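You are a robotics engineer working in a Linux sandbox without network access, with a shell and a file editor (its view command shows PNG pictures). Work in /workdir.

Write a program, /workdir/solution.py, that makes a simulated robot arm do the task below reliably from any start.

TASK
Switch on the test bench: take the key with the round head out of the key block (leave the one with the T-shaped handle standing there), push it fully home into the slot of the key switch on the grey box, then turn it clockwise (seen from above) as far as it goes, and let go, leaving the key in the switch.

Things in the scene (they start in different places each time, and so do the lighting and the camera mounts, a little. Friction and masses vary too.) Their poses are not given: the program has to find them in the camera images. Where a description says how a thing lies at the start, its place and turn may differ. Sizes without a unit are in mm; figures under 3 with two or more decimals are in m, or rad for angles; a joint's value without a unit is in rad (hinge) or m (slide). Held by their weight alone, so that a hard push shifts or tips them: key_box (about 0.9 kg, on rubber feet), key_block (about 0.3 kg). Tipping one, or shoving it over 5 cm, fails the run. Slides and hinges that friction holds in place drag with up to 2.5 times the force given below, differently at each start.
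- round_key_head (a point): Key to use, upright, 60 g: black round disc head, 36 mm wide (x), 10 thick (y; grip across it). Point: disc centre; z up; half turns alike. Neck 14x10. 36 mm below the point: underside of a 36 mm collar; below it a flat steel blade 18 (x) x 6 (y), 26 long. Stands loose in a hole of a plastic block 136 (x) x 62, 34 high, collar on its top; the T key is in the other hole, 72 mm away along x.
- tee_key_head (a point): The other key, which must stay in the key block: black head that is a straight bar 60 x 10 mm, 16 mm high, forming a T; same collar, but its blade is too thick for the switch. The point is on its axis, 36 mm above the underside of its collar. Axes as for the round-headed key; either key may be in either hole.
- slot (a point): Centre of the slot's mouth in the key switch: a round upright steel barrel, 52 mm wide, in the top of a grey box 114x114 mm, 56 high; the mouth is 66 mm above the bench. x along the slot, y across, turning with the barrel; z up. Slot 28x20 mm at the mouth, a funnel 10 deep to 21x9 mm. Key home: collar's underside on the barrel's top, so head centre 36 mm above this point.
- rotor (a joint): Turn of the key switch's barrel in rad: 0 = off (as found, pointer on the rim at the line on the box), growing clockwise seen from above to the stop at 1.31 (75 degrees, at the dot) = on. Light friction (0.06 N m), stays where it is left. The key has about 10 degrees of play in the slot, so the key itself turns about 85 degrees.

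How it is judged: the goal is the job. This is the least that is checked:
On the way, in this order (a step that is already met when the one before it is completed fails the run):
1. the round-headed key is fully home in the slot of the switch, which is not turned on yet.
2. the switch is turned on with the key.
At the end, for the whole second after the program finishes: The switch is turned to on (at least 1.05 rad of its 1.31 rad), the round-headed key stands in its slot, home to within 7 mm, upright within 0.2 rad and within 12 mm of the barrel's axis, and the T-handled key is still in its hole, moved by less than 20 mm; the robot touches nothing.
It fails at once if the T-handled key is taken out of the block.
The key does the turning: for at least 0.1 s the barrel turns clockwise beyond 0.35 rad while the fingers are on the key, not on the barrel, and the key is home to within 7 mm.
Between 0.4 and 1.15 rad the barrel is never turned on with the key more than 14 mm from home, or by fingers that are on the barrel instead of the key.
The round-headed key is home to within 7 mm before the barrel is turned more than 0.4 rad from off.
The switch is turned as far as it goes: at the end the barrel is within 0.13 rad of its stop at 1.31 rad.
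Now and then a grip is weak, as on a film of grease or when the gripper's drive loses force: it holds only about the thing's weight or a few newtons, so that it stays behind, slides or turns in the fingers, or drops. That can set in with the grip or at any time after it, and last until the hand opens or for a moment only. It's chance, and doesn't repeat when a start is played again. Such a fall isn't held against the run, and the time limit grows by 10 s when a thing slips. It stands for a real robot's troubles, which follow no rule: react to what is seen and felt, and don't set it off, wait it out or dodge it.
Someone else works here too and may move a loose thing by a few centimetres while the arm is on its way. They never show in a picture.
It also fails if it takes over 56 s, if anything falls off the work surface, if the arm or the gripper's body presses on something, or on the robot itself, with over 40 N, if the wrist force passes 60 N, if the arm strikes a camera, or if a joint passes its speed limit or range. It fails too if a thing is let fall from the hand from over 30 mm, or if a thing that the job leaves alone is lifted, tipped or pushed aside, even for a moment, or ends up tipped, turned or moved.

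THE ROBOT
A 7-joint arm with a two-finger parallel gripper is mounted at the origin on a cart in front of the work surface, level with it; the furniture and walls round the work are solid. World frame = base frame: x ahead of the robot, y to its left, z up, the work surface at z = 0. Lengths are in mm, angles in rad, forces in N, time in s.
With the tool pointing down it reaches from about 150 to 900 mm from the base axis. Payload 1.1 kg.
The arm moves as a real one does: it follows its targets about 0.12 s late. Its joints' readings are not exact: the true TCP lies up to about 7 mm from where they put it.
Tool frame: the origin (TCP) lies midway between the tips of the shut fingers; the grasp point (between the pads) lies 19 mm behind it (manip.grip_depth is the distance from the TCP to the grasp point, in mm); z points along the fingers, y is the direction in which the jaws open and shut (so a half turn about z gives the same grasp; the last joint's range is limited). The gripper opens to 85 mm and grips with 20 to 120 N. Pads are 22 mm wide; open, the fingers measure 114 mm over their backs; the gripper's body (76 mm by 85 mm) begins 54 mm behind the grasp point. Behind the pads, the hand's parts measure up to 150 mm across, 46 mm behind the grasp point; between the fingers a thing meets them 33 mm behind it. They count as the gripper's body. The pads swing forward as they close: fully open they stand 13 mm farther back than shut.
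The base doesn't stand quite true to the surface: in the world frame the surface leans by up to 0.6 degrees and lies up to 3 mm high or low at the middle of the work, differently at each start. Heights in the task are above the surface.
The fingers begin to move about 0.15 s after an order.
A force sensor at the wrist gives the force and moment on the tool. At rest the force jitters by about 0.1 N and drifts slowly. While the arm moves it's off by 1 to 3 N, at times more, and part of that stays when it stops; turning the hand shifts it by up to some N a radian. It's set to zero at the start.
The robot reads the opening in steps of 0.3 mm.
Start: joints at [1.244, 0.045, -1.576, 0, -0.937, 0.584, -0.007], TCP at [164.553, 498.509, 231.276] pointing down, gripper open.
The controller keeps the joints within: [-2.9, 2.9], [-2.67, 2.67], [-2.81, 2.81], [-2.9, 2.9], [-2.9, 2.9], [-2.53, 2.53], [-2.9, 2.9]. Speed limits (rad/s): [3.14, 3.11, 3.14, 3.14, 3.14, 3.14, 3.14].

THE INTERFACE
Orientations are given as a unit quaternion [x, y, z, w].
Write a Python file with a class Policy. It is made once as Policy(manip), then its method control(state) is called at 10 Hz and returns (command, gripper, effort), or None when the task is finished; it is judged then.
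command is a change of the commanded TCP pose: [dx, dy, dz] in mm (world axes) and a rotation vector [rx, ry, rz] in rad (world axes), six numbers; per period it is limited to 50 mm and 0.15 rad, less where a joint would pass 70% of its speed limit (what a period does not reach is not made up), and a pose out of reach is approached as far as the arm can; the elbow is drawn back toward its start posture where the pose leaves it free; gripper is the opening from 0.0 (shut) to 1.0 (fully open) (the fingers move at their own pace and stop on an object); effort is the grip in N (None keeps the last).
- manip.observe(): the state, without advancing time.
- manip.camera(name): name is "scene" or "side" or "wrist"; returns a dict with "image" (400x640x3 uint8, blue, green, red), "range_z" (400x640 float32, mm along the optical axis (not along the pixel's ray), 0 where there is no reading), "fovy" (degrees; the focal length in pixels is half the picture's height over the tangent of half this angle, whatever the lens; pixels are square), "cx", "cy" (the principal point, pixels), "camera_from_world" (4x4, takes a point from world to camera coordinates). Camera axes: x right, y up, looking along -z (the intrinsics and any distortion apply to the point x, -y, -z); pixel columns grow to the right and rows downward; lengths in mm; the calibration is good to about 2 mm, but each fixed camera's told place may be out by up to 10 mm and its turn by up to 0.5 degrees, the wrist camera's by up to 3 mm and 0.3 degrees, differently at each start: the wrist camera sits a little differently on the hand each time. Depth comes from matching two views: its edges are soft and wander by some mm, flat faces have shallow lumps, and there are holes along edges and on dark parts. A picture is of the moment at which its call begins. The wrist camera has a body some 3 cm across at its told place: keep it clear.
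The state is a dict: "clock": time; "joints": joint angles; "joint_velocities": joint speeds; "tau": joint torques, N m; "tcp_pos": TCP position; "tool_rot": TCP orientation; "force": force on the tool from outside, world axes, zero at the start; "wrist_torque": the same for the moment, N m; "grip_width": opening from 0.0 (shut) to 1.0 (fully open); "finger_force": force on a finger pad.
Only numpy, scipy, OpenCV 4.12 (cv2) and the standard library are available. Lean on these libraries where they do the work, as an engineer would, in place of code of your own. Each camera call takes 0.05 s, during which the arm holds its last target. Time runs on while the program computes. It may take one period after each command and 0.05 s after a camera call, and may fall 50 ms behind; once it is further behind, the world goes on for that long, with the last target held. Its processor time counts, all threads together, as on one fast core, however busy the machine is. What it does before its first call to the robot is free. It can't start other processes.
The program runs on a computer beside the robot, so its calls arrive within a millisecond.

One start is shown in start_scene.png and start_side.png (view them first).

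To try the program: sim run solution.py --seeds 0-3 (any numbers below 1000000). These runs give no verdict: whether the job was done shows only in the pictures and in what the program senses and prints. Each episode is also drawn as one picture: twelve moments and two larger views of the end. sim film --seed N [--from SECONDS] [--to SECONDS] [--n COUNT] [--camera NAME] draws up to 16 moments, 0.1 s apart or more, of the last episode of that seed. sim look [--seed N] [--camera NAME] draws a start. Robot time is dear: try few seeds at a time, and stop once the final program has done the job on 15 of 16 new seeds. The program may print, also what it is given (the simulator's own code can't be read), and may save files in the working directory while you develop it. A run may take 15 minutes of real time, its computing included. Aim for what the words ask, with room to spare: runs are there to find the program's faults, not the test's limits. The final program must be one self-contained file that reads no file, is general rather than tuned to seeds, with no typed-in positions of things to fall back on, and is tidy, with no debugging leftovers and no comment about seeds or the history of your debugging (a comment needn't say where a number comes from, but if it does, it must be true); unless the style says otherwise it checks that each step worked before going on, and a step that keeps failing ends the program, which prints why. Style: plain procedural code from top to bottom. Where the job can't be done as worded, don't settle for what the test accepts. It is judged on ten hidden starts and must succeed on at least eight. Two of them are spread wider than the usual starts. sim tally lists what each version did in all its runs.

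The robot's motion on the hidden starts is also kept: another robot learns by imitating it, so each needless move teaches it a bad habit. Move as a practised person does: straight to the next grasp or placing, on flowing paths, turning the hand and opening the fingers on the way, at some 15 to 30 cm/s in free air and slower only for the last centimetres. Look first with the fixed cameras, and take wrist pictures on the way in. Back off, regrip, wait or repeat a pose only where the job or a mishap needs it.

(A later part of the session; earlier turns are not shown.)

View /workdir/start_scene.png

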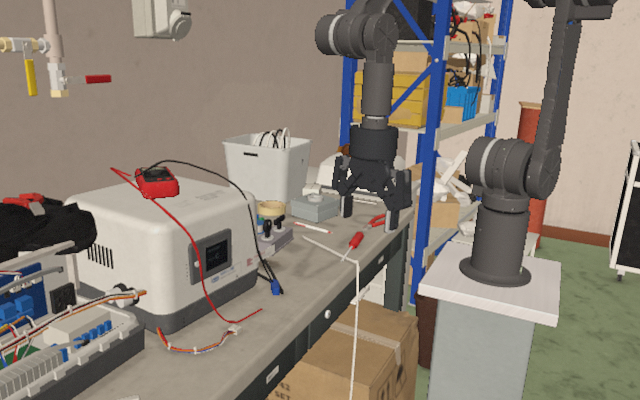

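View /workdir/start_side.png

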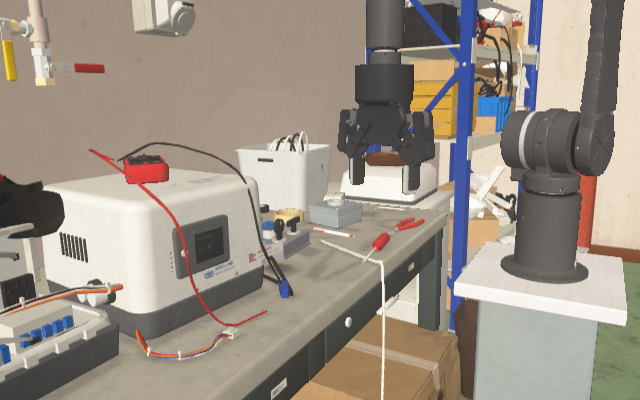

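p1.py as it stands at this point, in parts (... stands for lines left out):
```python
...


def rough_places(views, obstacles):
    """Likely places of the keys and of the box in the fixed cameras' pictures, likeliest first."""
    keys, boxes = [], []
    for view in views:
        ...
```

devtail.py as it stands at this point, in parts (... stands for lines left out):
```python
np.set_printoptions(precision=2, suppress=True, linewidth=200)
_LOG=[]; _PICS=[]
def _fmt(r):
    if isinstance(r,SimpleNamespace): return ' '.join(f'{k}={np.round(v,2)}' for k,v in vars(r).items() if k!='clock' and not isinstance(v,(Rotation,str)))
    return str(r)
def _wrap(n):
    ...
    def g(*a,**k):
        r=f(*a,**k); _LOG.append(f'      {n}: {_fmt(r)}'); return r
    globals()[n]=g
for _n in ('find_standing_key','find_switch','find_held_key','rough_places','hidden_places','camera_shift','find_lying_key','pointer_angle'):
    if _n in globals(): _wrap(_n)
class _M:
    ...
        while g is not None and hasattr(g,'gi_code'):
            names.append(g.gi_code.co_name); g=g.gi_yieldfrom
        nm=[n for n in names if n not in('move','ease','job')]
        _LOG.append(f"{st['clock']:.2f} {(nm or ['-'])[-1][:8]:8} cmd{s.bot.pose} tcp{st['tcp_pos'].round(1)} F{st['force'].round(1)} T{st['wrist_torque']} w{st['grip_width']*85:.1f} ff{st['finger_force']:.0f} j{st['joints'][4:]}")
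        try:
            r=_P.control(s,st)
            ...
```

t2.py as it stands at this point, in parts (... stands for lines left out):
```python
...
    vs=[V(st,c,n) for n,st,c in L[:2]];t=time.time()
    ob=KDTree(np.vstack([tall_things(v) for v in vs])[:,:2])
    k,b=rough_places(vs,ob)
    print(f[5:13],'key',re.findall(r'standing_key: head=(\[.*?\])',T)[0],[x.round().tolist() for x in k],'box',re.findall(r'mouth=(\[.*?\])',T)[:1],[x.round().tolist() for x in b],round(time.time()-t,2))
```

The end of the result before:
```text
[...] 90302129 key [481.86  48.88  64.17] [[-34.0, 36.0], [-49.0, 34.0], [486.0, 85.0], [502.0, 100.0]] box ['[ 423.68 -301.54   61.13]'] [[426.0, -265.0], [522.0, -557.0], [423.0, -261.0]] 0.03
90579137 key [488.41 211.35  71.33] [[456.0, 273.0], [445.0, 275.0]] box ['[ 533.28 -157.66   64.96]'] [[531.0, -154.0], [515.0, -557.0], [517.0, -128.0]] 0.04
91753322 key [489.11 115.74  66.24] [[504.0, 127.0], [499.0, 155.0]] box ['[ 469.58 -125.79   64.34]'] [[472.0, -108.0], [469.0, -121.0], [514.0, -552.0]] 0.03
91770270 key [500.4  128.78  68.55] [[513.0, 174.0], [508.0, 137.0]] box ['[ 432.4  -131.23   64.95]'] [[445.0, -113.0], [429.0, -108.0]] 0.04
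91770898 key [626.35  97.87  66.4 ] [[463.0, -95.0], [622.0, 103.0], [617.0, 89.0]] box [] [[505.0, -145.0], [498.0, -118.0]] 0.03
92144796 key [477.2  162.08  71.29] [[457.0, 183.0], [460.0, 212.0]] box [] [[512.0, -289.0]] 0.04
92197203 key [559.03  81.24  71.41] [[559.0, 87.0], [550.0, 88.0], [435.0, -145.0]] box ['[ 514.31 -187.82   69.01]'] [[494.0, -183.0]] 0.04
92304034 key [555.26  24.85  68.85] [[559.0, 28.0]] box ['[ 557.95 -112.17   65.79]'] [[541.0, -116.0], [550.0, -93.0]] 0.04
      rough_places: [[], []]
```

```bash
cd /workdir; cat > t3.py <<'E'
from t1 import *
r=[]
for f in sorted(glob.glob('logs/*.pkl')):
    L=pickle.load(open(f,'rb'));v=V(L[2][1],L[2][2],'wrist');sh=camera_shift(v,85.1)
    x,y,z=(v.in_tool[v.hand]+sh).T
    m=(abs(x-3)<5)&(abs(y+45)<2)&(abs(z+50)<8); m2=(abs(x-8)<1.5)&(abs(abs(y)-45.5)<2)&(abs(z+50)<8)
    r.append(np.median(z[m2]));print(sh,m.sum(),np.median(z[m]),m2.sum(),np.percentile(z[m2],[25,50,75]))
print(np.mean(r))
E
python3 t3.py
```

```text
[ 1.04 -1.55  0.  ] 341 -53.11681365966797 225 [-52.95 -52.59 -52.07]
[1.11 1.68 0.  ] 435 -52.277565002441406 242 [-52.39 -51.79 -51.33]
[-2.26 -1.18  0.  ] 369 -49.962310791015625 259 [-50.37 -49.93 -49.49]
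[-0.74 -0.65  0.  ] 399 -49.32190704345703 237 [-49.85 -49.18 -48.73]
[-0.44 -0.48  0.  ] 394 -53.098331451416016 261 [-53.08 -52.52 -52.09]
[ 1.78 -1.02  0.  ] 486 -51.09200477600098 258 [-51.57 -51.04 -50.63]
[-0.14 -1.22  0.  ] 452 -53.859867095947266 292 [-54.15 -53.52 -53.05]
[0.26 0.57 0.  ] 436 -52.61117172241211 238 [-52.76 -52.21 -51.7 ]
[-0.21 -1.57  0.  ] 426 -51.99592399597168 235 [-52.29 -51.88 -51.54]
[1.25 1.16 0.  ] 408 -50.80980110168457 225 [-51.14 -50.48 -50.12]
[ 2.05 -1.18  0.  ] 331 -50.42100143432617 238 [-50.99 -50.38 -49.95]
[-0.36  0.37  0.  ] 443 -52.305908203125 241 [-52.63 -52.06 -51.69]
[ 0.91 -1.24  0.  ] 363 -52.41301727294922 259 [-52.72 -52.15 -51.63]
[-0.22 -1.89  0.  ] 430 -52.90309715270996 261 [-53.07 -52.45 -52.02]
[-0.68  2.28  0.  ] 453 -53.42892074584961 245 [-53.49 -52.94 -52.58]
[-2.09  0.21  0.  ] 432 -53.3319034576416 274 [-53.68 -52.99 -52.58]
[ 1.14 -0.03  0.  ] 563 -53.011592864990234 270 [-53.62 -53.03 -52.62]
[-1.06 -0.05  0.  ] 406 -52.936323165893555 239 [-53.09 -52.64 -52.33]
-51.875496016608345
```

```bash
cd /workdir; cat > solution.py <<'E'
"""Take the round-headed key from its block, push it into the key switch and turn it on.

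The fixed cameras give the rough places of keys and box. The wrist camera tracks the key, the
slot and the key's seat in the fingers on the way in. Insertion and turn go by feel.

Lengths are in mm and angles in rad. A hand pose is [x, y, z, yaw, pitch, roll], with pitch and
roll zero when the tool points down. A key's pose is its `head` centre and its rotation `turn`;
its `seat` is the same in the tool frame. The steps are generators that yield one command a period.
"""
from itertools import product
from types import SimpleNamespace

import cv2
import numpy as np
from scipy import ndimage
from scipy.optimize import least_squares
from scipy.spatial import KDTree
from scipy.spatial.transform import Rotation

# The things
BLOCK_TOP = 34.0
BOX_TOP, BOX_HALF = 56.0, 57.0
MOUTH, BARREL_RADIUS = 66.0, 26.0
MARK_RADIUS, POINTER_RADIUS = 38.0, 22.5    # line and dot on the box; pointer on the barrel
STOP = 1.31
LOST_MOTION = 0.25                          # the hand turns this much further than the barrel
HEAD_RADIUS, HEAD_THICKNESS = 18.0, 10.0
COLLAR, BLADE = 36.0, 26.0                  # head centre to collar's underside; blade below that
RING = np.array([[np.cos(angle), np.sin(angle)] for angle in np.arange(12) * np.pi / 6])
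KEY_CORE = np.array([*([x, 0, z] for x, z in 14 * RING),                # points just inside the key
                     *([x, y, 2 - COLLAR] for x, y in 14 * RING[::2]),
                     *([x, 0, z] for x in (-4, 4) for z in (0, -24, -46, -56))])

# The robot
PERIOD = 0.1
FULL_OPENING = 85.0
PAD_HALF_WIDTH, PAD_REAR = 11.0, -51.8      # tool x of the pads' edge; tool z of their rear, open
SENSOR_LEVER = 0.21                         # m, from the force sensor down to the held key
REACH, WRIST_REACH = 750.0, (200.0, 850.0)
WRIST_LENGTH, WRIST_RANGE = 380.0, 2.75     # from TCP to forearm; usable turn of the last joint
BODY = np.array([[0, -50, -62, 24], [0, 50, -62, 24], [0, 0, -80, 28],  # spheres: tool x, y, z, radius
                 [84, 21, -143, 20], [50, 10, -143, 25], *([0, 0, -z, 48] for z in range(120, 420, 50))])

# The way of working
SPEED, ACCELERATION = 290.0, 750.0
TURN_RATES, TURN_ACCELERATION = np.array([1.3, 0.8, 0.8]), 4.0
OPENING, RIM_OPENING = 42.0, 54.0
GRIP_FORCE, WEAK_GRIP = 50.0, 12.0
TRIES = 7


class Failure(Exception):
    """The job cannot be done."""


class Regrip(Exception):
    """The key has to be gripped afresh before the job can go on."""


# ---------------------------------------------------------------- geometry

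def heading(yaw):
    return np.array([np.cos(yaw), np.sin(yaw)])


def wrap(angle, period=2 * np.pi):
    return (angle + period / 2) % period - period / 2


def upright(yaw):
    return Rotation.from_euler("z", yaw)


def yaw_of(turn):
    x, y, _ = turn.apply([1, 0, 0])
    return np.arctan2(y, x)


def tilt_of(turn):
    return np.arccos(min(1, abs(turn.apply([0, 0, 1])[2])))


def hand_turn(pose):
    return Rotation.from_euler("ZYX", pose[..., 3:] + [0, 0, np.pi])


def hand_pose_for(seat, head, turn):
    """The hand pose in which a key with this seat has this pose."""
    hand = turn * seat.turn.inv()
    return np.r_[head - hand.apply(seat.head), wrap(hand.as_euler("ZYX") - [0, 0, np.pi])]


def thin(points, count):
    return points[::len(points) // count + 1]


def solid_distance(*excess):
    """Signed distance to a box or cylinder, from how far points lie beyond each of its extents."""
    excess = np.array(excess)
    return np.linalg.norm(np.maximum(excess, 0), axis=0) + np.minimum(excess.max(axis=0), 0)


def key_distance(points, head, turn):
    """Signed distance of points to the round-headed key in this pose."""
    x, y, z = ((points - head) @ turn.as_matrix()).T
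    disc = solid_distance(np.hypot(x, z) - HEAD_RADIUS, abs(y) - HEAD_THICKNESS / 2)
    neck = solid_distance(abs(x) - 7, abs(y) - 5, abs(z + 20) - 14)
    collar = solid_distance(np.hypot(x, y) - 18, abs(z + COLLAR - 2) - 2)
    blade = solid_distance(abs(x) - 9, abs(y) - 3, abs(z + COLLAR + BLADE / 2) - BLADE / 2)
    return np.min([disc, neck, collar, blade], axis=0)


def fit_key(points, head, turn, shifts, swings):
    """The key pose that best fits the points, moving along `shifts` and turning about `swings` only.

    Its `share` is the part of the points that lie on it.
    """
    def moved(change):
        swing = Rotation.from_rotvec(change[len(shifts):] @ swings / 25)
        return head + change[:len(shifts)] @ shifts, swing * turn

    fit = least_squares(lambda change: key_distance(points, *moved(change)), np.zeros(len(shifts) + len(swings)),
                        loss="cauchy", max_nfev=25, ftol=1e-3)
    head, turn = moved(fit.x)
    return SimpleNamespace(head=head, turn=turn, share=np.mean(abs(fit.fun) < 2))


def clusters(xy, cell):
    """Index arrays of the groups of points that hang together seen from above, largest first."""
    if len(xy) == 0:
        return []
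    cells = tuple(((xy - xy.min(axis=0)) / cell).astype(int).T)
    grid = np.zeros([index.max() + 1 for index in cells], bool)
    grid[cells] = True
    labels = ndimage.label(grid, np.ones((3, 3)))[0][cells]
    return sorted((group[0] for group in ndimage.value_indices(labels).values()), key=len, reverse=True)


# ---------------------------------------------------------------- pictures

def grow(mask, pixels):
    return cv2.dilate(mask.astype(np.uint8), np.ones((2 * pixels + 1,) * 2, np.uint8)) > 0


def fit_bench(points):
    """The bench's plane as z = a x + b y + c."""
    plane = np.zeros(3)
    design = np.c_[points[:, :2], np.ones(len(points))]
    for band in (20, 6, 3):
        near = abs(points[:, 2] - design @ plane) < band
        if near.sum() > 200:
            plane = np.linalg.lstsq(design[near], points[near, 2], rcond=None)[0]
    return plane


def take_picture(bot, name):
    """A picture with each pixel's point in the world and tool frames and its height above the bench.

    `valid` marks pixels with a reading that are not the hand; `solid` leaves out depth edges too.
    """
    state = bot.manip.observe()
    shot = bot.manip.camera(name)
    depth = shot["range_z"]
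    focal = depth.shape[0] / 2 / np.tan(np.radians(shot["fovy"]) / 2)
    right = np.float32((np.arange(depth.shape[1]) - shot["cx"]) / focal)
    up = np.float32((shot["cy"] - np.arange(depth.shape[0])[:, None]) / focal)
    tcp, tool = np.array(state["tcp_pos"]), Rotation.from_quat(state["tool_rot"]).as_matrix()
    camera = np.linalg.inv(shot["camera_from_world"])
    if name == "wrist":
        camera[:3, 3] += tool @ bot.camera_shift
    points = cv2.transform(cv2.merge([right * depth, up * depth, -depth]), camera[:3])
    in_tool = cv2.transform(points, np.c_[tool.T, -tool.T @ tcp])

    valid = (depth > 0) & (depth < 2500)
    smooth = valid & (cv2.dilate(depth, None) - cv2.erode(np.where(valid, depth, np.float32(1e5)), None) < 0.04 * depth)
    x, y, z = cv2.split(in_tool)
    fingers = (z < 2) & (abs(x) < PAD_HALF_WIDTH + 3) & (abs(y) > state["grip_width"] * FULL_OPENING / 2 - 2)
    hand = grow(valid & (abs(y) < 80) & np.where(z < -42, abs(x) < 45, fingers), 2)
    solid = smooth & ~hand
    bench = fit_bench(points[::5, ::5][solid[::5, ::5]])
    height = points @ np.float32([-bench[0], -bench[1], 1]) - np.float32(bench[2])
    return SimpleNamespace(grey=cv2.cvtColor(shot["image"], cv2.COLOR_BGR2GRAY), depth=depth, points=points,
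                           in_tool=in_tool, height=height, bench=bench, valid=valid & ~hand, solid=solid,
                           hand=smooth & hand, tcp=tcp, tool=tool, camera=camera, focal=focal,
                           centre=(shot["cx"], shot["cy"]))


def above_bench(view, xy, height):
    return np.array([*xy, view.bench @ [*xy, 1] + height])


def black_parts(view):
    bench = (view.solid & (abs(view.height) < 5))[::5, ::5]
    return view.grey < (0.42 * np.median(view.grey[::5, ::5][bench]) if bench.any() else 0)


def pixels_of(view, points):
    """Rows and columns at which world points appear, their depths, and which are in the frame."""
    x, y, z = ((points - view.camera[:3, 3]) @ view.camera[:3, :3]).T
    rows = np.rint(view.centre[1] + view.focal * y / z).astype(int)
    columns = np.rint(view.centre[0] - view.focal * x / z).astype(int)
    pixels = rows.clip(0, view.depth.shape[0] - 1), columns.clip(0, view.depth.shape[1] - 1)
    return pixels, -z, (pixels[0] == rows) & (pixels[1] == columns)


def camera_shift(view):
    """How far the wrist camera sits from its told place, judged by where it sees the open pads."""
    x, y, z = view.in_tool[view.hand].T
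    inner = FULL_OPENING / 2
    edge = (abs(z + 30) < 10) & (x > 5) & (abs(abs(y) - inner - 3.5) < 5)
    face = (abs(z + 30) < 10) & (abs(x) < 5) & (abs(y + inner) < 6)
    if min(edge.sum(), face.sum()) < 30:
        return np.zeros(3)
    shift_x, shift_y = PAD_HALF_WIDTH - np.percentile(x[edge], 70), -inner - np.median(y[face])
    rear = (abs(x + shift_x - 8) < 1.5) & (abs(abs(y + shift_y) - inner - 3) < 2) & (abs(z - PAD_REAR) < 8)
    return np.array([shift_x, shift_y, PAD_REAR - np.median(z[rear]) if rear.sum() > 30 else 0])


# ---------------------------------------------------------------- the overview

def tall_things(view):
    """Points of things that the hand must keep clear of, without the robot itself."""
    points = view.points[::3, ::3][(view.solid & (view.height > 130) & (view.height < 350))[::3, ::3]]
    arm = view.tcp[:2]
    along = np.clip(points[:, :2] @ arm / (arm @ arm), 0, 1)
    from_arm = np.linalg.norm(points[:, :2] - along[:, None] * arm, axis=1)
    points = points[(from_arm > 130) & (np.linalg.norm(points[:, :2], axis=1) < REACH + 200)]
    return np.unique(np.rint(points / 10), axis=0) * 10


def work_area(views, obstacles):
    """A tree of 10 mm cells covering the bench within reach, away from tall things."""
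    level = thin(np.vstack([view.points[view.solid & (abs(view.height) < 5)] for view in views]), 10000)[:, :2]
    cells = np.mgrid[-REACH:REACH:10, -REACH:REACH:10].reshape(2, -1).T
    cells = cells[np.linalg.norm(cells, axis=1) < REACH]
    near_bench = KDTree(level[clusters(level, 25)[0]]).query(cells, distance_upper_bound=150)[0] < 150
    near_tall = KDTree(obstacles[:, :2]).query(cells, distance_upper_bound=55)[0] < 55
    return KDTree(cells[near_bench & ~near_tall])


def distinct(found, taken=()):
    """The places of (weight, place) pairs, heaviest first, without near repeats."""
    places = list(taken)
    for _, place in sorted(found, key=lambda item: -item[0]):
        if all(np.linalg.norm(place - other) > 95 for other in places):
            places.append(place)
    return places[len(taken):]


def rough_places(views, area):
    """Likely places of the keys and of the box in the fixed cameras' pictures, likeliest first."""
    keys, boxes = [], []
    for view in views:
        raised = view.solid & (view.height > 15) & (view.height < 95)
        raised[raised] = area.query(view.points[raised][:, :2], distance_upper_bound=10)[0] < 10
        xy, height, black = view.points[raised][:, :2], view.height[raised], black_parts(view)[raised]
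        lids = xy[~black & (abs(height - BOX_TOP - 3) < 13)]
        for group in clusters(lids, 8):
            centre, sides, _ = cv2.minAreaRect(lids[group])
            if len(group) > 100 and min(sides) > 50 and max(sides) < 200:
                boxes.append((len(group), np.array(centre)))
        heads, bodies = xy[black & (height > BLOCK_TOP + 10)], xy[~black & (height < BLOCK_TOP + 6)]
        for group in clusters(heads, 25):
            centre = np.median(heads[group], axis=0)
            if len(group) > 8 and np.sum(np.linalg.norm(bodies - centre, axis=1) < 60) > max(60, len(group)):
                keys.append((len(group), centre))
    boxes = distinct(boxes)
    return distinct(keys, boxes[:1]), boxes


def hidden_places(views, area):
    """Middles of the patches of the work area that neither fixed camera sees, largest first."""
    cells = area.data
    for view in views:
        pixels, depth, framed = pixels_of(view, np.c_[cells, np.full(len(cells), BLOCK_TOP)])
        cells = cells[framed & (view.depth[pixels] < depth - 30)]
    return [cells[group].mean(axis=0) for group in clusters(cells, 10.5) if len(group) > 40]


# ---------------------------------------------------------------- close views

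def find_standing_key(view, support):
    """The round-headed key standing with its collar at the given height, or None.

    Its head is some 16 mm taller than the T handle, which tells the two apart.
    """
    top = support + COLLAR + HEAD_RADIUS
    chosen = view.solid & (view.height > support - 3) & (view.height < top + 30)
    points, height = view.points[chosen], view.height[chosen]
    crowns = points[abs(height - top + 1) < 7, :2]
    for group in clusters(crowns, 4)[:6]:
        centre, sides, angle = cv2.minAreaRect(crowns[group])
        if len(group) < 25 or not 18 < max(sides) < 42 or min(sides) > 16:
            continue
        on_key = (np.linalg.norm(points[:, :2] - centre, axis=1) < 24) & (height > support + 2.5)
        turn = upright(np.radians(angle if sides[0] > sides[1] else angle + 90))
        key = fit_key(thin(points[on_key], 500), above_bench(view, centre, support + COLLAR), turn,
                      np.eye(3), np.eye(3)[2:])
        around = height[abs(np.linalg.norm(points[:, :2] - key.head[:2], axis=1) - 23) < 3]
        if key.share > 0.75 and np.sum(around < support + 3) > max(30, 0.7 * len(around)):
            key.support = support
            return key
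    return None


def agreement(view, head, turn):
    """How well the depth picture bears out a key in this pose: 1 at best, lower where it sees through it."""
    pixels, depth, framed = pixels_of(view, head + turn.apply(KEY_CORE))
    beyond = (view.depth[pixels] - depth)[framed & view.valid[pixels]]
    return (np.sum(abs(beyond + 7) < 9) - 2 * np.sum(beyond > 4)) / len(KEY_CORE)


def fallen_key_guesses(view):
    """For each black patch that could be the key's head, the key pose that suits it best."""
    black = black_parts(view) & view.valid & (view.height > 2) & (view.height < 130)
    filled = cv2.morphologyEx(black.astype(np.uint8), cv2.MORPH_CLOSE, np.ones((9, 9), np.uint8))
    radius = cv2.distanceTransform(filled, cv2.DIST_L2, 5) * view.depth / view.focal * black
    peaks = (radius > 3.5) & (radius < 24) & (radius == cv2.dilate(radius, np.ones((21, 21), np.uint8)))
    points = view.points[black & view.solid]
    for centre in view.points[peaks][np.argsort(-radius[peaks])[:6]]:
        patch = points[np.linalg.norm(points - centre, axis=1) < 16]
        if len(patch) < 40:
            continue
        axes = np.linalg.svd(patch - patch.mean(axis=0), full_matrices=False)[2]
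        inward = axes[2] * np.sign(axes[2] @ (centre - view.camera[:3, 3]))
        guesses = []
        for normal, depth in ((axes[2], HEAD_THICKNESS / 2), (axes[1], HEAD_RADIUS - 2)):   # face or rim
            frame = Rotation.from_matrix(np.c_[axes[0], normal, np.cross(axes[0], normal)])
            guesses += [(patch.mean(axis=0) + depth * inward, frame * Rotation.from_euler("y", angle))
                        for angle in np.arange(24) * np.pi / 12]
        yield max(guesses, key=lambda guess: agreement(view, *guess))


def find_fallen_key(view, known):
    """The round-headed key in any pose, or None; `known` is where it was last seen, if anywhere."""
    points = view.points[view.solid & (view.height > 2.5) & (view.height < 130)]
    guesses = [(known.head, known.turn)] if known else fallen_key_guesses(view)
    for head, turn in sorted(guesses, key=lambda guess: -agreement(view, *guess))[:2]:
        nearby = thin(points[np.linalg.norm(points - head, axis=1) < 75], 4000)
        for band in (7, 3.5):
            on_key = thin(nearby[key_distance(nearby, head, turn) < band], 400)
            if len(on_key) < 60:
                break
            key = fit_key(on_key, head, turn, np.eye(3), np.eye(3))
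            head, turn = key.head, key.turn
        else:
            if key.share > 0.75 and agreement(view, head, turn) > 0.55:
                key.support = None
                return key
    return None


def find_held_key(view, seat, above):
    """The key's present seat in the fingers, or None; only what is above the given height is used."""
    x, y, z = cv2.split(view.in_tool)
    points = view.in_tool[view.solid & (abs(y) < 45) & (abs(x) < 70) & (abs(z - 12) < 54) & (view.height > above + 2.5)]
    points = thin(points, 4000)
    points = thin(points[key_distance(points, seat.head, seat.turn) < 30], 400)
    if len(points) < 60:
        return None
    down, few = view.tool.T @ [0, 0, -1], thin(points, 100)
    guesses = [(seat.head + slid * down * [1, 0, 1], Rotation.from_euler("y", swung) * seat.turn)
               for slid in (0, -8, -4, 3, 6, 9, 12, 16, 20, 24, 28) for swung in (0, -0.2, 0.2, -0.45, 0.45)]
    head, turn = min(guesses, key=lambda guess: np.log1p(key_distance(few, *guess) ** 2).sum())
    held = fit_key(points, head, turn, np.eye(3)[::2], np.eye(3) if seat.by_rim else np.eye(3)[1:2])
    held.by_rim = seat.by_rim
    return held if held.share > 0.75 else None


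def rim_points(view, level):
    """Where a flat top at the given height is seen to end above something lower."""
    lower, higher = view.valid & (view.height < level - 3), view.valid & (view.height > level + 5)
    return view.points[view.valid & (abs(view.height - level) < 3) & grow(lower, 1) & ~grow(higher, 3)][:, :2]


def darkness(view, centre, radius, angles, level):
    """How much darker than the rest each of some spots on a circle is; 0 where it cannot be seen."""
    spots = np.array([above_bench(view, centre + radius * heading(angle), level) for angle in angles])
    pixels, _, framed = pixels_of(view, spots)
    shown = framed & ~grow((view.depth > 0) & (view.height > level + 6), 4)[pixels]
    if not shown.any():
        return np.zeros(len(spots))
    grey = view.grey[pixels].astype(float)
    return np.where(shown, 1 - grey / max(np.percentile(grey[shown], 75), 1), 0)


def find_switch(view, known):
    """The slot's mouth and the heading of the switch's off mark, or None.

    The outlines of lid and barrel give the pose to within quarter turns; line and dot settle
    those, their evidence (`lead`) adding up from picture to picture.
    """
    lid = view.points[::2, ::2][(view.solid & (abs(view.height - BOX_TOP) < 3))[::2, ::2]][:, :2]
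    barrel = view.points[view.solid & (abs(view.height - MOUTH) < 3)]
    for group in clusters(lid, 5)[:3]:
        centre, sides, angle = cv2.minAreaRect(lid[group])
        top = barrel[np.linalg.norm(barrel[:, :2] - centre, axis=1) < BOX_HALF]
        if len(group) < 300 or min(sides) < 50 or max(sides) > 165 or len(top) < 200:
            continue
        centre = np.median(top[:, :2], axis=0)
        square, circle = rim_points(view, BOX_TOP), rim_points(view, MOUTH)
        square = thin(square[abs(np.linalg.norm(square - centre, axis=1) - 70) < 30], 300)
        circle = thin(circle[np.linalg.norm(circle - centre, axis=1) < 45], 200)
        if len(square) < 60 or len(circle) < 30:
            continue

        def misfit(guess):
            along_sides = (square - guess[:2]) @ np.c_[heading(guess[2]), heading(guess[2] + np.pi / 2)]
            return np.r_[abs(along_sides).max(axis=1) - BOX_HALF,
                         np.linalg.norm(circle - guess[:2], axis=1) - BARREL_RADIUS]

        guess = [*centre, known.yaw if known else np.radians(angle)]
        for loss in ("soft_l1", "cauchy"):
            guess = least_squares(misfit, guess, loss=loss, x_scale=[1, 1, 0.02], max_nfev=15, ftol=1e-3).x
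        close = abs(misfit(guess)) < 2
        on_top = np.linalg.norm(top[:, :2] - guess[:2], axis=1) < BARREL_RADIUS
        if close[:len(square)].mean() < 0.75 or close[len(square):].sum() < 30 or on_top.sum() < 100:
            continue

        quarters = guess[2] + np.arange(4) * np.pi / 2
        marks = darkness(view, guess[:2], MARK_RADIUS, np.r_[quarters, quarters - STOP], BOX_TOP)
        votes = marks.clip(0).reshape(2, 4).sum(axis=0)
        if known:
            votes += known.lead * (np.cos(quarters - known.yaw) > 0.7)
        lead = np.diff(np.sort(votes))[-1]
        if lead > 0.3:
            return SimpleNamespace(mouth=np.r_[guess[:2], np.median(top[on_top, 2])],
                                   yaw=wrap(quarters[votes.argmax()]), lead=lead)
    return None


def pointer_angle(view, switch):
    """How far the barrel's pointer stands clockwise from the off mark, or None if it is hidden."""
    angles = np.arange(-0.2, STOP + 0.3, 0.01)
    dark = darkness(view, switch.mouth[:2], POINTER_RADIUS, switch.yaw - angles, MOUTH) > 0.4
    return np.median(angles[dark]) if 8 < dark.sum() < 30 else None


def find_key(bot, view, known):
    """The round-headed key in the block or, once it has been handled, wherever it has got to."""
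    key = find_standing_key(view, BLOCK_TOP)
    if key or not bot.handled:
        return key
    bot.switch = find_switch(view, bot.switch) or bot.switch
    key = find_standing_key(view, MOUTH)
    if key and bot.switch and np.linalg.norm(key.head[:2] - bot.switch.mouth[:2]) < 8:
        return key
    return (known and find_fallen_key(view, known)) or find_fallen_key(view, None)


# ---------------------------------------------------------------- choosing poses

def lowest_clear(pose, width, points, margin):
    """The lowest TCP height at which the hand, placed and turned like this, stays over the points."""
    fingers = [[x, side * (width / 2 + 6), z, radius] for side in (-1, 1)
               for x, z, radius in ((-5, -6, 7), (5, -6, 7), (0, -20, 11), (0, -38, 12))]
    spheres = np.vstack([fingers, BODY])
    centres = hand_turn(pose).apply(spheres[:, :3]) + [*pose[:2], 0]
    inside = (spheres[:, 3:] + margin) ** 2 - cdist(centres[:, :2], points[:, :2], "sqeuclidean")
    sphere, point = np.nonzero(inside > 0)
    return np.max(points[point, 2] + np.sqrt(inside[sphere, point]) - centres[sphere, 2], initial=-np.inf)


def within_range(path):
    """Whether the arm's reach and its last joint allow these hand poses, passed through in order."""
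    x, y, z = hand_turn(path).as_matrix().transpose(2, 0, 1)[:, :, :2]
    wrist = path[:, :2] - WRIST_LENGTH * z
    last_joint = np.unwrap(np.arctan2(np.sum(wrist * y, axis=1), np.sum(wrist * x, axis=1)))
    return abs(last_joint[1:]).max() < WRIST_RANGE and WRIST_REACH[0] < np.linalg.norm(wrist[-1]) < WRIST_REACH[1]


def choose_pose(bot, poses, further=0.0):
    """The pose that takes least turning while leaving room for wrist and camera, and its cost.

    `further` is the yaw through which the hand is to turn on from there.
    """
    options = []
    for pose, lap in product(poses, (-1, 0, 1)):
        pose = pose + [0, 0, 0, lap * 2 * np.pi, 0, 0]
        if abs(pose[3] - bot.pose[3]) > 2 * np.pi:
            continue
        onward = np.linspace(pose, pose + [0, 0, 0, further, 0, 0], 4 if further else 1)
        cost = np.linalg.norm((pose - bot.pose)[3:])
        if not within_range(np.vstack([np.linspace(bot.pose, pose, 8), onward])):
            cost += 100
        elif max(lowest_clear(each, OPENING, bot.obstacles, 30) for each in onward) > pose[2]:
            cost += 10
        options.append((pose, cost))
    return min(options, key=lambda option: option[1])


def grip_for_standing_key(bot, key):
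    """The seat for a grip from above across the head's faces, with the better of two hand headings."""
    seat = SimpleNamespace(head=np.array([0, 0, -bot.manip.grip_depth - 1.5]),
                           turn=Rotation.from_euler("x", np.pi), by_rim=False)
    poses = [hand_pose_for(seat, key.head, key.turn * upright(half)) for half in (0, np.pi)]
    further = -turn_left(bot, key.turn) if key.support == MOUTH else 0
    return seat, choose_pose(bot, poses, further)[0]


def grip_for_fallen_key(bot, view, key):
    """A seat from which the key can be stood up, with room for the hand where the key lies.

    The hand leans over the head and grips it across the faces or, if it lies flat, across the rim.
    """
    points = view.points[view.solid & (view.height > 3) & (view.height < 300)]
    points = points[np.linalg.norm(points[:, :2] - key.head[:2], axis=1) < 350]
    points = np.unique(np.rint(thin(points[key_distance(points, key.head, key.turn) > 5], 10000) / 3), axis=0) * 3
    lowest = key.head[2] + key.turn.apply(KEY_CORE)[:, 2].min() - 4
    ground = max(lowest, above_bench(view, key.head[:2], 0)[2])
    clutter = points[points[:, 2] > ground + 4]

    options = []
    for quarter, lean, skew in product(range(4), np.radians([0, 20, 40, 55, 62, 70]), (0, -0.3, 0.3, -0.6, 0.6)):
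        by_rim = quarter % 2 == 1
        in_key = Rotation.from_euler("y", skew) * Rotation.from_euler("ZYX", [quarter * np.pi / 2, -lean, np.pi])
        hand = key.turn * in_key
        rise_x, rise_y, rise_z = hand.as_matrix()[2]
        if rise_z > -0.55 or abs(rise_y) > 0.3 or skew and not by_rim:
            continue
        width = 2 * HEAD_RADIUS if by_rim else HEAD_THICKNESS
        offset = np.clip(-12 * rise_x, -6, 6)
        corner = PAD_HALF_WIDTH * abs(rise_x) + offset * rise_x + (width / 2 + 6) * abs(rise_y)
        depth = min((key.head[2] - ground - 1 - corner) / -rise_z + 1, bot.manip.grip_depth)
        if depth < 4.5:
            continue
        seat = SimpleNamespace(head=np.array([offset, 0, -depth]), turn=in_key.inv(), by_rim=by_rim)
        pose, cost = choose_pose(bot, [hand_pose_for(seat, key.head, key.turn)])
        overlap = max(lowest_clear(pose, each, clutter, 2) for each in (width, RIM_OPENING)) - pose[2]
        options.append((0.1 * cost + max(overlap, 0) + abs(skew) + 0.7 * lean + tilt_of(hand) - 0.1 * depth, seat))
    cost, seat = min(options, key=lambda option: option[0], default=(np.inf, None))
    if cost > 9:
        raise Failure("the key has fallen where the hand has no room to grip it")
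    return seat


def turn_left(bot, turn):
    """How far the hand has yet to turn a key that it holds like this in the slot."""
    return wrap(yaw_of(turn) - bot.switch.yaw + STOP + LOST_MOTION - 0.8, np.pi) + 0.8


def next_place(bot, places, head, what):
    """The next place to look for a thing; one is struck off when `head` has got over it."""
    if places and np.linalg.norm(places[0] - head[:2]) < 3 and np.linalg.norm(bot.velocity * [1, 1, 1, 50, 50, 50]) < 20:
        places.pop(0)
    if not places:
        raise Failure(f"{what} is nowhere to be seen")
    return places[0]


# ---------------------------------------------------------------- moving and feeling

def move(bot, velocity):
    """Move the commanded pose at this velocity for one period."""
    before = bot.pose
    bot.velocity = np.array(velocity, float)
    bot.pose = before + bot.velocity * PERIOD
    turn = hand_turn(bot.pose) * hand_turn(before).inv()
    bot.state = yield [*(bot.pose - before)[:3], *turn.as_rotvec()], bot.opening / FULL_OPENING, bot.grip_force


def ease(bot, velocity):
    """Move for one period at a velocity as near to this one as gentle acceleration allows."""
    change = np.array(velocity, float) - bot.velocity
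    for part, limit in ((change[:3], ACCELERATION), (change[3:], TURN_ACCELERATION)):
        part *= min(1, 1.3 * limit * PERIOD / (np.linalg.norm(part) + 1e-9))
    yield from move(bot, bot.velocity + change)


def braking_speed(distance, deceleration, end_speed=0.0):
    """The speed from which one can still slow down within the distance."""
    half_step = deceleration * PERIOD / 2
    speed = np.sqrt((half_step + end_speed) ** 2 + 2 * deceleration * abs(distance)) - half_step
    return min(speed, abs(distance) / PERIOD + end_speed)


def swoop_velocity(bot, goal, hover=0.0, ready=True, end_speed=0.0):
    """Velocity along a curve that ends straight down on the goal.

    The hand stays `hover` above the goal until it is lined up and `ready`, and over all tall things.
    """
    gap = goal - bot.pose
    across = np.linalg.norm(gap[:2])
    waiting = np.clip((across + 40 * abs(gap[3:]).sum() - 3) / 8, 0, 1) if ready else 1
    ahead = [bot.pose + gap * min(1, distance / (across + 1e-9)) for distance in (0, 40, 80, 120)]
    floor = max(goal[2] + hover * waiting, *(lowest_clear(pose, OPENING, bot.obstacles, 30) for pose in ahead))

    direction = gap[:3] * [1, 1, 0.3]
    speed = min(SPEED, braking_speed(np.linalg.norm(gap[:3]), ACCELERATION, end_speed))
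    velocity = direction * speed / (np.linalg.norm(direction) + 1e-9)
    velocity[:2] *= min(1, braking_speed(across, ACCELERATION) / (np.linalg.norm(velocity[:2]) + 1e-9))
    spare = bot.pose[2] - floor
    if floor > goal[2] + 1 or spare < -2:
        velocity[2] = max(velocity[2], -np.sign(spare) * min(braking_speed(spare, ACCELERATION), 0.7 * SPEED))

    time_left = max(0.6 * across / SPEED, PERIOD)
    rates = np.sign(gap[3:]) * [min(limit, abs(angle) / time_left, braking_speed(angle, TURN_ACCELERATION))
                                for angle, limit in zip(gap[3:], TURN_RATES)]
    return np.r_[velocity, rates]


def rise_first(velocity, share):
    """The velocity with all but its vertical part cut down to a share between 0 and 1."""
    share = np.clip(share, 0, 1)
    return velocity * [share, share, 1, share, share, share]


def lined_up(bot, goal, height):
    gap = goal - bot.pose
    return np.linalg.norm(gap[:2]) < 1 and abs(gap[2]) < height and abs(gap[3:]).max() < 0.03


def grip_width(bot):
    return bot.state["grip_width"] * FULL_OPENING


def held_key(bot, seat):
    """Head and turn of the held key in the commanded pose."""
    hand = hand_turn(bot.pose)
    return bot.pose[:3] + hand.apply(seat.head), hand * seat.turn


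def load_on_key(bot):
    """Force on the key and moment about the vertical.

    With the hand upright, the sideways force is taken from the tilting moment, which drifts less.
    """
    force, moment = bot.state["force"], bot.state["wrist_torque"]
    if abs(bot.pose[4:]).max() < 0.1:
        force = [-moment[1] / SENSOR_LEVER, moment[0] / SENSOR_LEVER, force[2]]
    return np.r_[force, moment[2]]


def give_way(force, gain):
    """Sideways velocity that yields to the part of a force beyond 2 N."""
    size = np.linalg.norm(force)
    return force * min(gain * max(size - 2, 0), 15) / (size + 1e-9)


def lower_key(bot, bottom):
    """Lower the key, yielding sideways, until it bears on something or the TCP is just past `bottom`.

    Returns the load as it read before the key touched.
    """
    free = load_on_key(bot)
    for step in range(80):
        if step <= 2 and bot.pose[2] > bottom + 15:
            free = load_on_key(bot)
        load = load_on_key(bot) - free
        if load[2] > 4 or bot.pose[2] < bottom - 4 or grip_width(bot) < HEAD_THICKNESS / 2:
            break
        speed = np.clip((bot.pose[2] - bottom) / 0.12, 10, 36)
        yield from move(bot, [*give_way(load[:2], 2), -speed, 0, 0, 0])
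    overshoot = bot.state["tcp_pos"][2] - bot.pose[2] - 2
    if overshoot > 1:
        yield from move(bot, [0, 0, overshoot / PERIOD, 0, 0, 0])
    return free


def rise(bot, distance):
    top = bot.pose[2] + distance
    while bot.pose[2] < top - 0.5:
        yield from ease(bot, [0, 0, min(200, braking_speed(top - bot.pose[2], ACCELERATION)), 0, 0, 0])


def open_fingers(bot):
    width = grip_width(bot)
    bot.opening = RIM_OPENING if width > 25 else OPENING
    for _ in range(10):
        yield from move(bot, np.zeros(6))
        if grip_width(bot) > min(width + 4, bot.opening - 2):
            return
    raise Failure("the fingers do not open")


# ---------------------------------------------------------------- the steps

def look_around(bot):
    """Take the overview, and check the wrist camera's mounting against the fingers."""
    views = [take_picture(bot, name) for name in ("scene", "side")]
    bot.obstacles = np.vstack([tall_things(view) for view in views])
    area = work_area(views, bot.obstacles)
    keys, boxes = rough_places(views, area)
    hidden = hidden_places(views, area)
    bot.key_places, bot.box_places = keys + hidden + boxes[:1], boxes[:1] + hidden + boxes[1:]
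    bot.camera_shift = camera_shift(take_picture(bot, "wrist"))


def reach_for_key(bot):
    """Bring the open fingers round the key's head, following it with the wrist camera."""
    bot.opening, bot.grip_force = OPENING, GRIP_FORCE
    key = seat = goal = None
    next_look, last_seen, seen_close = 0 if bot.handled else 3, 0, False
    for step in range(200):
        if step >= next_look and (key is None or not seen_close or bot.pose[2] > goal[2] + 15):
            view = take_picture(bot, "wrist")
            seen = find_key(bot, view, key)
            if seen:
                same = key is not None and key.support == seen.support and np.linalg.norm(seen.head - key.head) < 4
                if seen.support:
                    if same:
                        seen.turn *= upright(wrap(yaw_of(key.turn) - yaw_of(seen.turn), np.pi) / 2)
                    seat, goal = grip_for_standing_key(bot, seen)
                else:
                    seat = seat if same else grip_for_fallen_key(bot, view, seen)
                    goal = choose_pose(bot, [hand_pose_for(seat, seen.head, seen.turn)])[0]
                key, last_seen = seen, step
                bot.opening = RIM_OPENING if seat.by_rim else OPENING
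                seen_close = np.linalg.norm(view.tcp[:2] - key.head[:2]) < 60
            elif step > last_seen + 25:
                key = None
            next_look = step + (2 if key and np.linalg.norm((goal - bot.pose)[:2]) < 130 else 3)

        if key is None:
            place = next_place(bot, bot.key_places, bot.pose, "the round-headed key")
            goal, hover, ready = np.r_[place, 200, bot.pose[3], 0, 0], 0, True
        else:
            hover, ready = 58 if key.support else 90, seen_close
            if lined_up(bot, goal, 0.7) and ready:
                return key, seat
            if bot.pose[2] > goal[2] + 15 and grip_width(bot) < bot.opening - 15:
                ready = False
        velocity = swoop_velocity(bot, goal, hover, ready)
        if np.linalg.norm((goal - bot.pose)[:2]) + 40 * abs((goal - bot.pose)[3:]).sum() > 11:
            velocity = rise_first(velocity, (bot.pose[2] - min(goal[2] + hover, 140) + 30) / 20)
        yield from ease(bot, velocity)
    raise Failure("the hand cannot get at the key")


def close_fingers(bot, key, seat):
    width = 2 * HEAD_RADIUS if seat.by_rim else HEAD_THICKNESS
    bot.opening, bot.handled, bot.key_places = 0.0, True, places_round(key.head[:2])
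    for _ in range(8):
        yield from move(bot, np.zeros(6))
        if bot.state["finger_force"] > 1 and abs(grip_width(bot) - width) < 2:
            return
    raise Regrip(f"the fingers closed to {grip_width(bot):.0f} mm, not on the key's head")


def places_round(centre):
    """Places from which the wrist camera covers this spot and the bench round it."""
    return [centre, *(centre + 130 * heading(angle) for angle in np.arange(4) * np.pi / 2)]


def check_still_held(bot):
    if grip_width(bot) < HEAD_THICKNESS / 2:
        bot.key_places = places_round(bot.last_held)
        raise Regrip("the key slipped out of the fingers")
    bot.last_held = np.array(bot.state["tcp_pos"][:2])


def carry_to_slot(bot, key, seat):
    """Draw the key out and bring its blade just over the slot, watching both key and box."""
    start, seen_close = bot.pose.copy(), False
    for step in range(150):
        lifted, away = bot.pose[2] - start[2], np.linalg.norm((bot.pose - start)[:2])
        check_still_held(bot)
        if bot.state["finger_force"] < WEAK_GRIP:
            if away < 2 and abs(bot.pose - start)[3:].max() < 0.02:
                yield from lower_key(bot, start[2] + 3)
                raise Regrip("the grip is too weak to carry the key")
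            bot.grip_force = 2 * GRIP_FORCE
        if step % 2 == 0 and step > 2:
            view = take_picture(bot, "wrist")
            seat = find_held_key(view, seat, BLOCK_TOP if away < 60 else MOUTH) or seat
            switch = find_switch(view, bot.switch)
            if switch:
                bot.switch, seen_close = switch, np.linalg.norm(view.tcp[:2] - switch.mouth[:2]) < 60

        if bot.switch is None:
            place = next_place(bot, bot.box_places, held_key(bot, seat)[0], "the key switch")
            head, yaw = np.r_[place, 190], np.arctan2(place[1], place[0])
        else:
            head, yaw = bot.switch.mouth + [0, 0, COLLAR + BLADE + 3], bot.switch.yaw
        poses = [hand_pose_for(seat, head, upright(yaw + half)) for half in (0, np.pi)]
        goal = choose_pose(bot, poses, -STOP - LOST_MOTION if fit_to_turn(seat) else 0)[0]
        if seen_close and lined_up(bot, goal, 2):
            return seat
        velocity = swoop_velocity(bot, goal, 25, seen_close, 35) if bot.switch else swoop_velocity(bot, goal)
        if away < 100 and lifted < 95 and bot.pose[2] < goal[2] + 25 and bot.velocity[2] > -1:
            velocity = rise_first(velocity, (lifted - 35) / 55)
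            velocity[2] = min(100 if lifted < 20 else 200, braking_speed(105 - lifted, ACCELERATION))
        yield from ease(bot, velocity)
    raise Failure("the hand cannot bring the key to the slot")


def fit_to_turn(seat):
    """Whether the key sits square and deep enough in the fingers to be turned."""
    return not seat.by_rim and tilt_of(seat.turn) < 0.25 and seat.head[2] < -6


def push_home(bot, seat):
    """Push the key down the slot and check that its collar has got to the barrel's top."""
    home = bot.switch.mouth[2] + COLLAR
    free = yield from lower_key(bot, bot.pose[2] + home - held_key(bot, seat)[0][2])
    check_still_held(bot)
    view = take_picture(bot, "wrist")
    seat = find_held_key(view, seat, MOUTH) or seat
    return seat, free, (view.tcp + view.tool @ seat.head)[2] - home


def turn_key(bot, seat, free):
    """Keep the key pressed home and turn it clockwise about its own axis, up to the stop."""
    for _ in range(60):
        check_still_held(bot)
        head, turn = held_key(bot, seat)
        load, left = load_on_key(bot) - free, turn_left(bot, turn)
        if left < 0.3 and load[3] > 0.25 or left < -0.04:
            return
        if load[3] > 0.8:
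            raise Regrip("the switch binds")
        rate = min(1.1, TURN_ACCELERATION * PERIOD - bot.velocity[3], max(left / 0.22, 0.2))
        arm = head - bot.pose[:3]
        sideways = rate * np.array([-arm[1], arm[0]]) + give_way(load[:2], 1)
        yield from move(bot, [*sideways, 0.5 * (load[2] - np.clip(load[2], 4, 14)), -rate, 0, 0])


def let_go(bot):
    bot.key_places = places_round(bot.switch.mouth[:2])
    yield from open_fingers(bot)
    yield from rise(bot, 65)


def check_switched_on(bot):
    """Check that the key stands home in the switch and that the pointer is at the dot."""
    view = take_picture(bot, "wrist")
    bot.switch = find_switch(view, bot.switch) or bot.switch
    key = find_standing_key(view, MOUTH)
    if key is None or key.head[2] > bot.switch.mouth[2] + COLLAR + 3:
        raise Regrip("the key does not stand home in the switch")
    turned = pointer_angle(view, bot.switch)
    if turned is None:
        turned = STOP + LOST_MOTION - turn_left(bot, key.turn) - 0.1
    if turned < STOP - 0.08:
        raise Regrip(f"the switch is turned only {turned:.2f} rad")


def job(bot):
    look_around(bot)
    for _ in range(TRIES):
        try:
            key, seat = yield from reach_for_key(bot)
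            yield from close_fingers(bot, key, seat)
            if key.support != MOUTH:
                seat = yield from carry_to_slot(bot, key, seat)
            seat, free, proud = yield from push_home(bot, seat)
            for _ in range(2):
                if proud > 3:
                    print(f"At {bot.state['clock']:.1f} s the key sticks {proud:.0f} mm short of home.")
                    seat = yield from carry_to_slot(bot, key, seat)
                    seat, free, proud = yield from push_home(bot, seat)
            if proud > 3:
                raise Failure("the key will not go home")
            if not fit_to_turn(seat):
                yield from let_go(bot)
                raise Regrip("the key is home, but not held so that it can be turned")
            yield from turn_key(bot, seat, free)
            yield from let_go(bot)
            check_switched_on(bot)
            print("The switch is on.")
            return
        except Regrip as reason:
            print(f"At {bot.state['clock']:.1f} s {reason}.")
            if bot.opening == 0 and grip_width(bot) > HEAD_THICKNESS / 2:
                yield from open_fingers(bot)
    raise Failure(f"the job is not done after {TRIES} grips")


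class Policy:
    def __init__(self, manip):
        state = manip.observe()
        pose = np.r_[state["tcp_pos"], yaw_of(Rotation.from_quat(state["tool_rot"])), 0, 0]
        self.bot = SimpleNamespace(manip=manip, state=state, pose=pose, velocity=np.zeros(6), last_held=pose[:2],
                                   opening=FULL_OPENING, grip_force=GRIP_FORCE, camera_shift=np.zeros(3),
                                   switch=None, handled=False)
        self.steps = None

    def control(self, state):
        try:
            if self.steps is None:
                self.steps = job(self.bot)
                return next(self.steps)
            return self.steps.send(state)
        except StopIteration:
            return None
        except Failure as reason:
            print(f"Stopped: {reason}.")
            return None
E
sed -i 's/^from scipy.spatial.transform/from scipy.spatial.distance import cdist\nfrom scipy.spatial.transform/' solution.py
rm p1.py p2.py
sed -i 's/cat p1.py p2.py > solution.py; //' go.sh
python3 - <<'E'
s=open('devtail.py').read()
s=s.replace("{k}={np.round(v,2)}' for k,v in vars(r).items() if k!='clock' and not isinstance(v,(Rotation,str)))","{k}={v.as_euler(\"ZYX\") if isinstance(v,Rotation) else np.round(v,2)}' for k,v in vars(r).items() if v is not None)")
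s=s.replace("'find_lying_key'","'find_fallen_key','grip_for_fallen_key'").replace("j{st['joints'][4:]}","j{st['joints']}")
open('devtail.py','w').write(s)
E
cat > t1.py <<'E'
import pickle,glob,time,re
from solution import *
np.set_printoptions(precision=2,suppress=True,linewidth=200)
def V(st,c,name,shift=np.zeros(3)):
    m=SimpleNamespace(observe=lambda:st,camera=lambda n:c)
    return take_picture(SimpleNamespace(manip=m,camera_shift=shift),name)
def F(r): return r and ' '.join(f'{k}={v.as_euler("ZYX") if isinstance(v,Rotation) else np.round(v,2)}' for k,v in vars(r).items() if v is not None)
E
cat > t2.py <<'E'
from t1 import *
for f in sorted(glob.glob('logs/*.pkl')):
    L=pickle.load(open(f,'rb'));T=open(f[:-3]+'txt').read()
    t=time.time();vs=[V(st,c,n) for n,st,c in L[:2]]
    ob=np.vstack([tall_things(v) for v in vs]);ar=work_area(vs,ob)
    k,b=rough_places(vs,ar);h=hidden_places(vs,ar)
    print(f[5:13],'key',re.findall(r'standing_key: head=(\[.*?\])',T)[0],[x.round().tolist() for x in k],'box',re.findall(r'mouth=(\[.*?\])',T)[:1],[x.round().tolist() for x in b],[x.round().tolist() for x in h][:2],round(time.time()-t,2))
    if f[5:13] in ('92304034','91770898','92197203','92144796'):
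        sh=camera_shift(V(L[2][1],L[2][2],'wrist'))
        for n,st,c in L[-4:-1]:
            v=V(st,c,n,sh);t=time.time();key=find_fallen_key(v,None);t1=time.time()
            print('     ',F(key),key and agreement(v,key.head,key.turn),t1-t)
            if key:
                bot=SimpleNamespace(manip=SimpleNamespace(grip_depth=18.7),obstacles=ob,pose=np.r_[st['tcp_pos'],yaw_of(Rotation.from_quat(st['tool_rot'])),0,0])
                try:
                    seat=grip_for_fallen_key(bot,v,key);print('         ',F(seat),choose_pose(bot,[hand_pose_for(seat,key.head,key.turn)]),time.time()-t1)
                except Failure as e: print(e)
E
OMP_NUM_THREADS=1 python3 t2.py
```

```text
86721570 key [410.51 227.38  71.21] [[409.0, 233.0]] box ['[ 466.29 -258.14   65.49]'] [[458.0, -260.0]] [[640.0, 197.0], [481.0, -308.0]] 0.16
86750018 key [605.69 174.16  65.71] [] box ['[ 529.26 -204.54   63.47]'] [[521.0, -204.0]] [[646.0, 176.0], [538.0, -277.0]] 0.15
88501451 key [510.13 214.91  66.61] [[507.0, 205.0]] box ['[645.17 -76.61  60.18]'] [[652.0, -83.0]] [[630.0, 193.0], [664.0, -116.0]] 0.12
88550499 key [502.42  57.69  67.81] [[515.0, 81.0]] box ['[ 571.65 -164.     64.39]'] [[562.0, -154.0]] [[642.0, 202.0], [589.0, -210.0]] 0.14
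88562481 key [466.77 195.49  65.06] [[462.0, 181.0]] box ['[ 508.8  -238.1    60.43]'] [[518.0, -254.0]] [[644.0, 200.0], [554.0, -335.0]] 0.14
89072403 key [578.12 120.59  67.99] [[584.0, 118.0]] box ['[ 482.75 -176.37   61.79]'] [[469.0, -148.0]] [[648.0, 200.0], [513.0, -221.0]] 0.13
89339829 key [559.49  60.43  70.52] [[554.0, 47.0]] box ['[ 435.61 -233.07   68.14]'] [[427.0, -235.0]] [[470.0, -343.0], [645.0, 199.0]] 0.13
89513496 key [514.02  96.71  68.78] [[510.0, 53.0]] box ['[ 475.24 -173.67   65.31]'] [[470.0, -176.0]] [[640.0, 191.0], [514.0, -278.0]] 0.12
90073422 key [579.22  79.76  65.43] [[581.0, 75.0]] box ['[ 498.06 -331.37   63.83]'] [[497.0, -318.0]] [[643.0, 208.0], [512.0, -374.0]] 0.1
90213514 key [502.35 -20.5   68.64] [[506.0, -8.0]] box ['[ 487.7  -331.1    63.42]'] [[485.0, -325.0]] [[643.0, 199.0], [516.0, -379.0]] 0.12
90302129 key [481.86  48.88  64.17] [[486.0, 85.0]] box ['[ 423.68 -301.54   61.13]'] [[426.0, -265.0]] [[468.0, -393.0], [645.0, 206.0]] 0.13
90579137 key [488.41 211.35  71.33] [[456.0, 270.0]] box ['[ 533.28 -157.66   64.96]'] [[531.0, -154.0]] [[641.0, 204.0], [554.0, -221.0]] 0.12
91753322 key [489.11 115.74  66.24] [[504.0, 127.0]] box ['[ 469.58 -125.79   64.34]'] [[472.0, -108.0]] [[644.0, 197.0], [504.0, -201.0]] 0.09
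91770270 key [500.4  128.78  68.55] [[513.0, 174.0]] box ['[ 432.4  -131.23   64.95]'] [[445.0, -113.0]] [[641.0, 194.0], [472.0, -182.0]] 0.14
91770898 key [626.35  97.87  66.4 ] [[622.0, 103.0]] box [] [[505.0, -145.0]] [[651.0, 171.0], [513.0, -204.0]] 0.11
      None None 0.2635154724121094
      None None 0.24252033233642578
      head=[ 546.79 -140.47   60.  ] turn=[-0.14  0.    1.83] share=0.94 1.0 0.18609189987182617
the key has fallen where the hand has no room to grip it
92144796 key [477.2  162.08  71.29] [[457.0, 183.0]] box [] [[512.0, -289.0]] [[644.0, 198.0], [553.0, -397.0]] 0.13
      None None 0.36963319778442383
      None None 0.2644343376159668
      head=[525.35 -90.2    8.02] turn=[ 0.49 -0.01  1.83] share=0.98 0.9230769230769231 0.3350553512573242
Traceback (most recent call last):
  File "/workdir/t2.py", line 16, in <module>
    seat=grip_for_fallen_key(bot,v,key);print('         ',F(seat),choose_pose(bot,[hand_pose_for(seat,key.head,key.turn)]),time.time()-t1)
                                                          ~^^^^^^
  File "/workdir/t1.py", line 7, in F
    def F(r): return r and ' '.join(f'{k}={v.as_euler("ZYX") if isinstance(v,Rotation) else np.round(v,2)}' for k,v in vars(r).items() if v is not None)
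                           ~~~~~~~~^^^^^^^^^^^^^^^^^^^^^^^^^^^^^^^^^^^^^^^^^^^^^^^^^^^^^^^^^^^^^^^^^^^^^^^^^^^^^^^^^^^^^^^^^^^^^^^^^^^^^^^^^^^^^^^^^^^^^
  File "/workdir/t1.py", line 7, in <genexpr>
    def F(r): return r and ' '.join(f'{k}={v.as_euler("ZYX") if isinstance(v,Rotation) else np.round(v,2)}' for k,v in vars(r).items() if v is not None)
                                                                                            ~~~~~~~~^^^^^
numpy._core._exceptions._UFuncOutputCastingError: Cannot cast ufunc 'multiply' output from dtype('float64') to dtype('bool') with casting rule 'same_kind'
```

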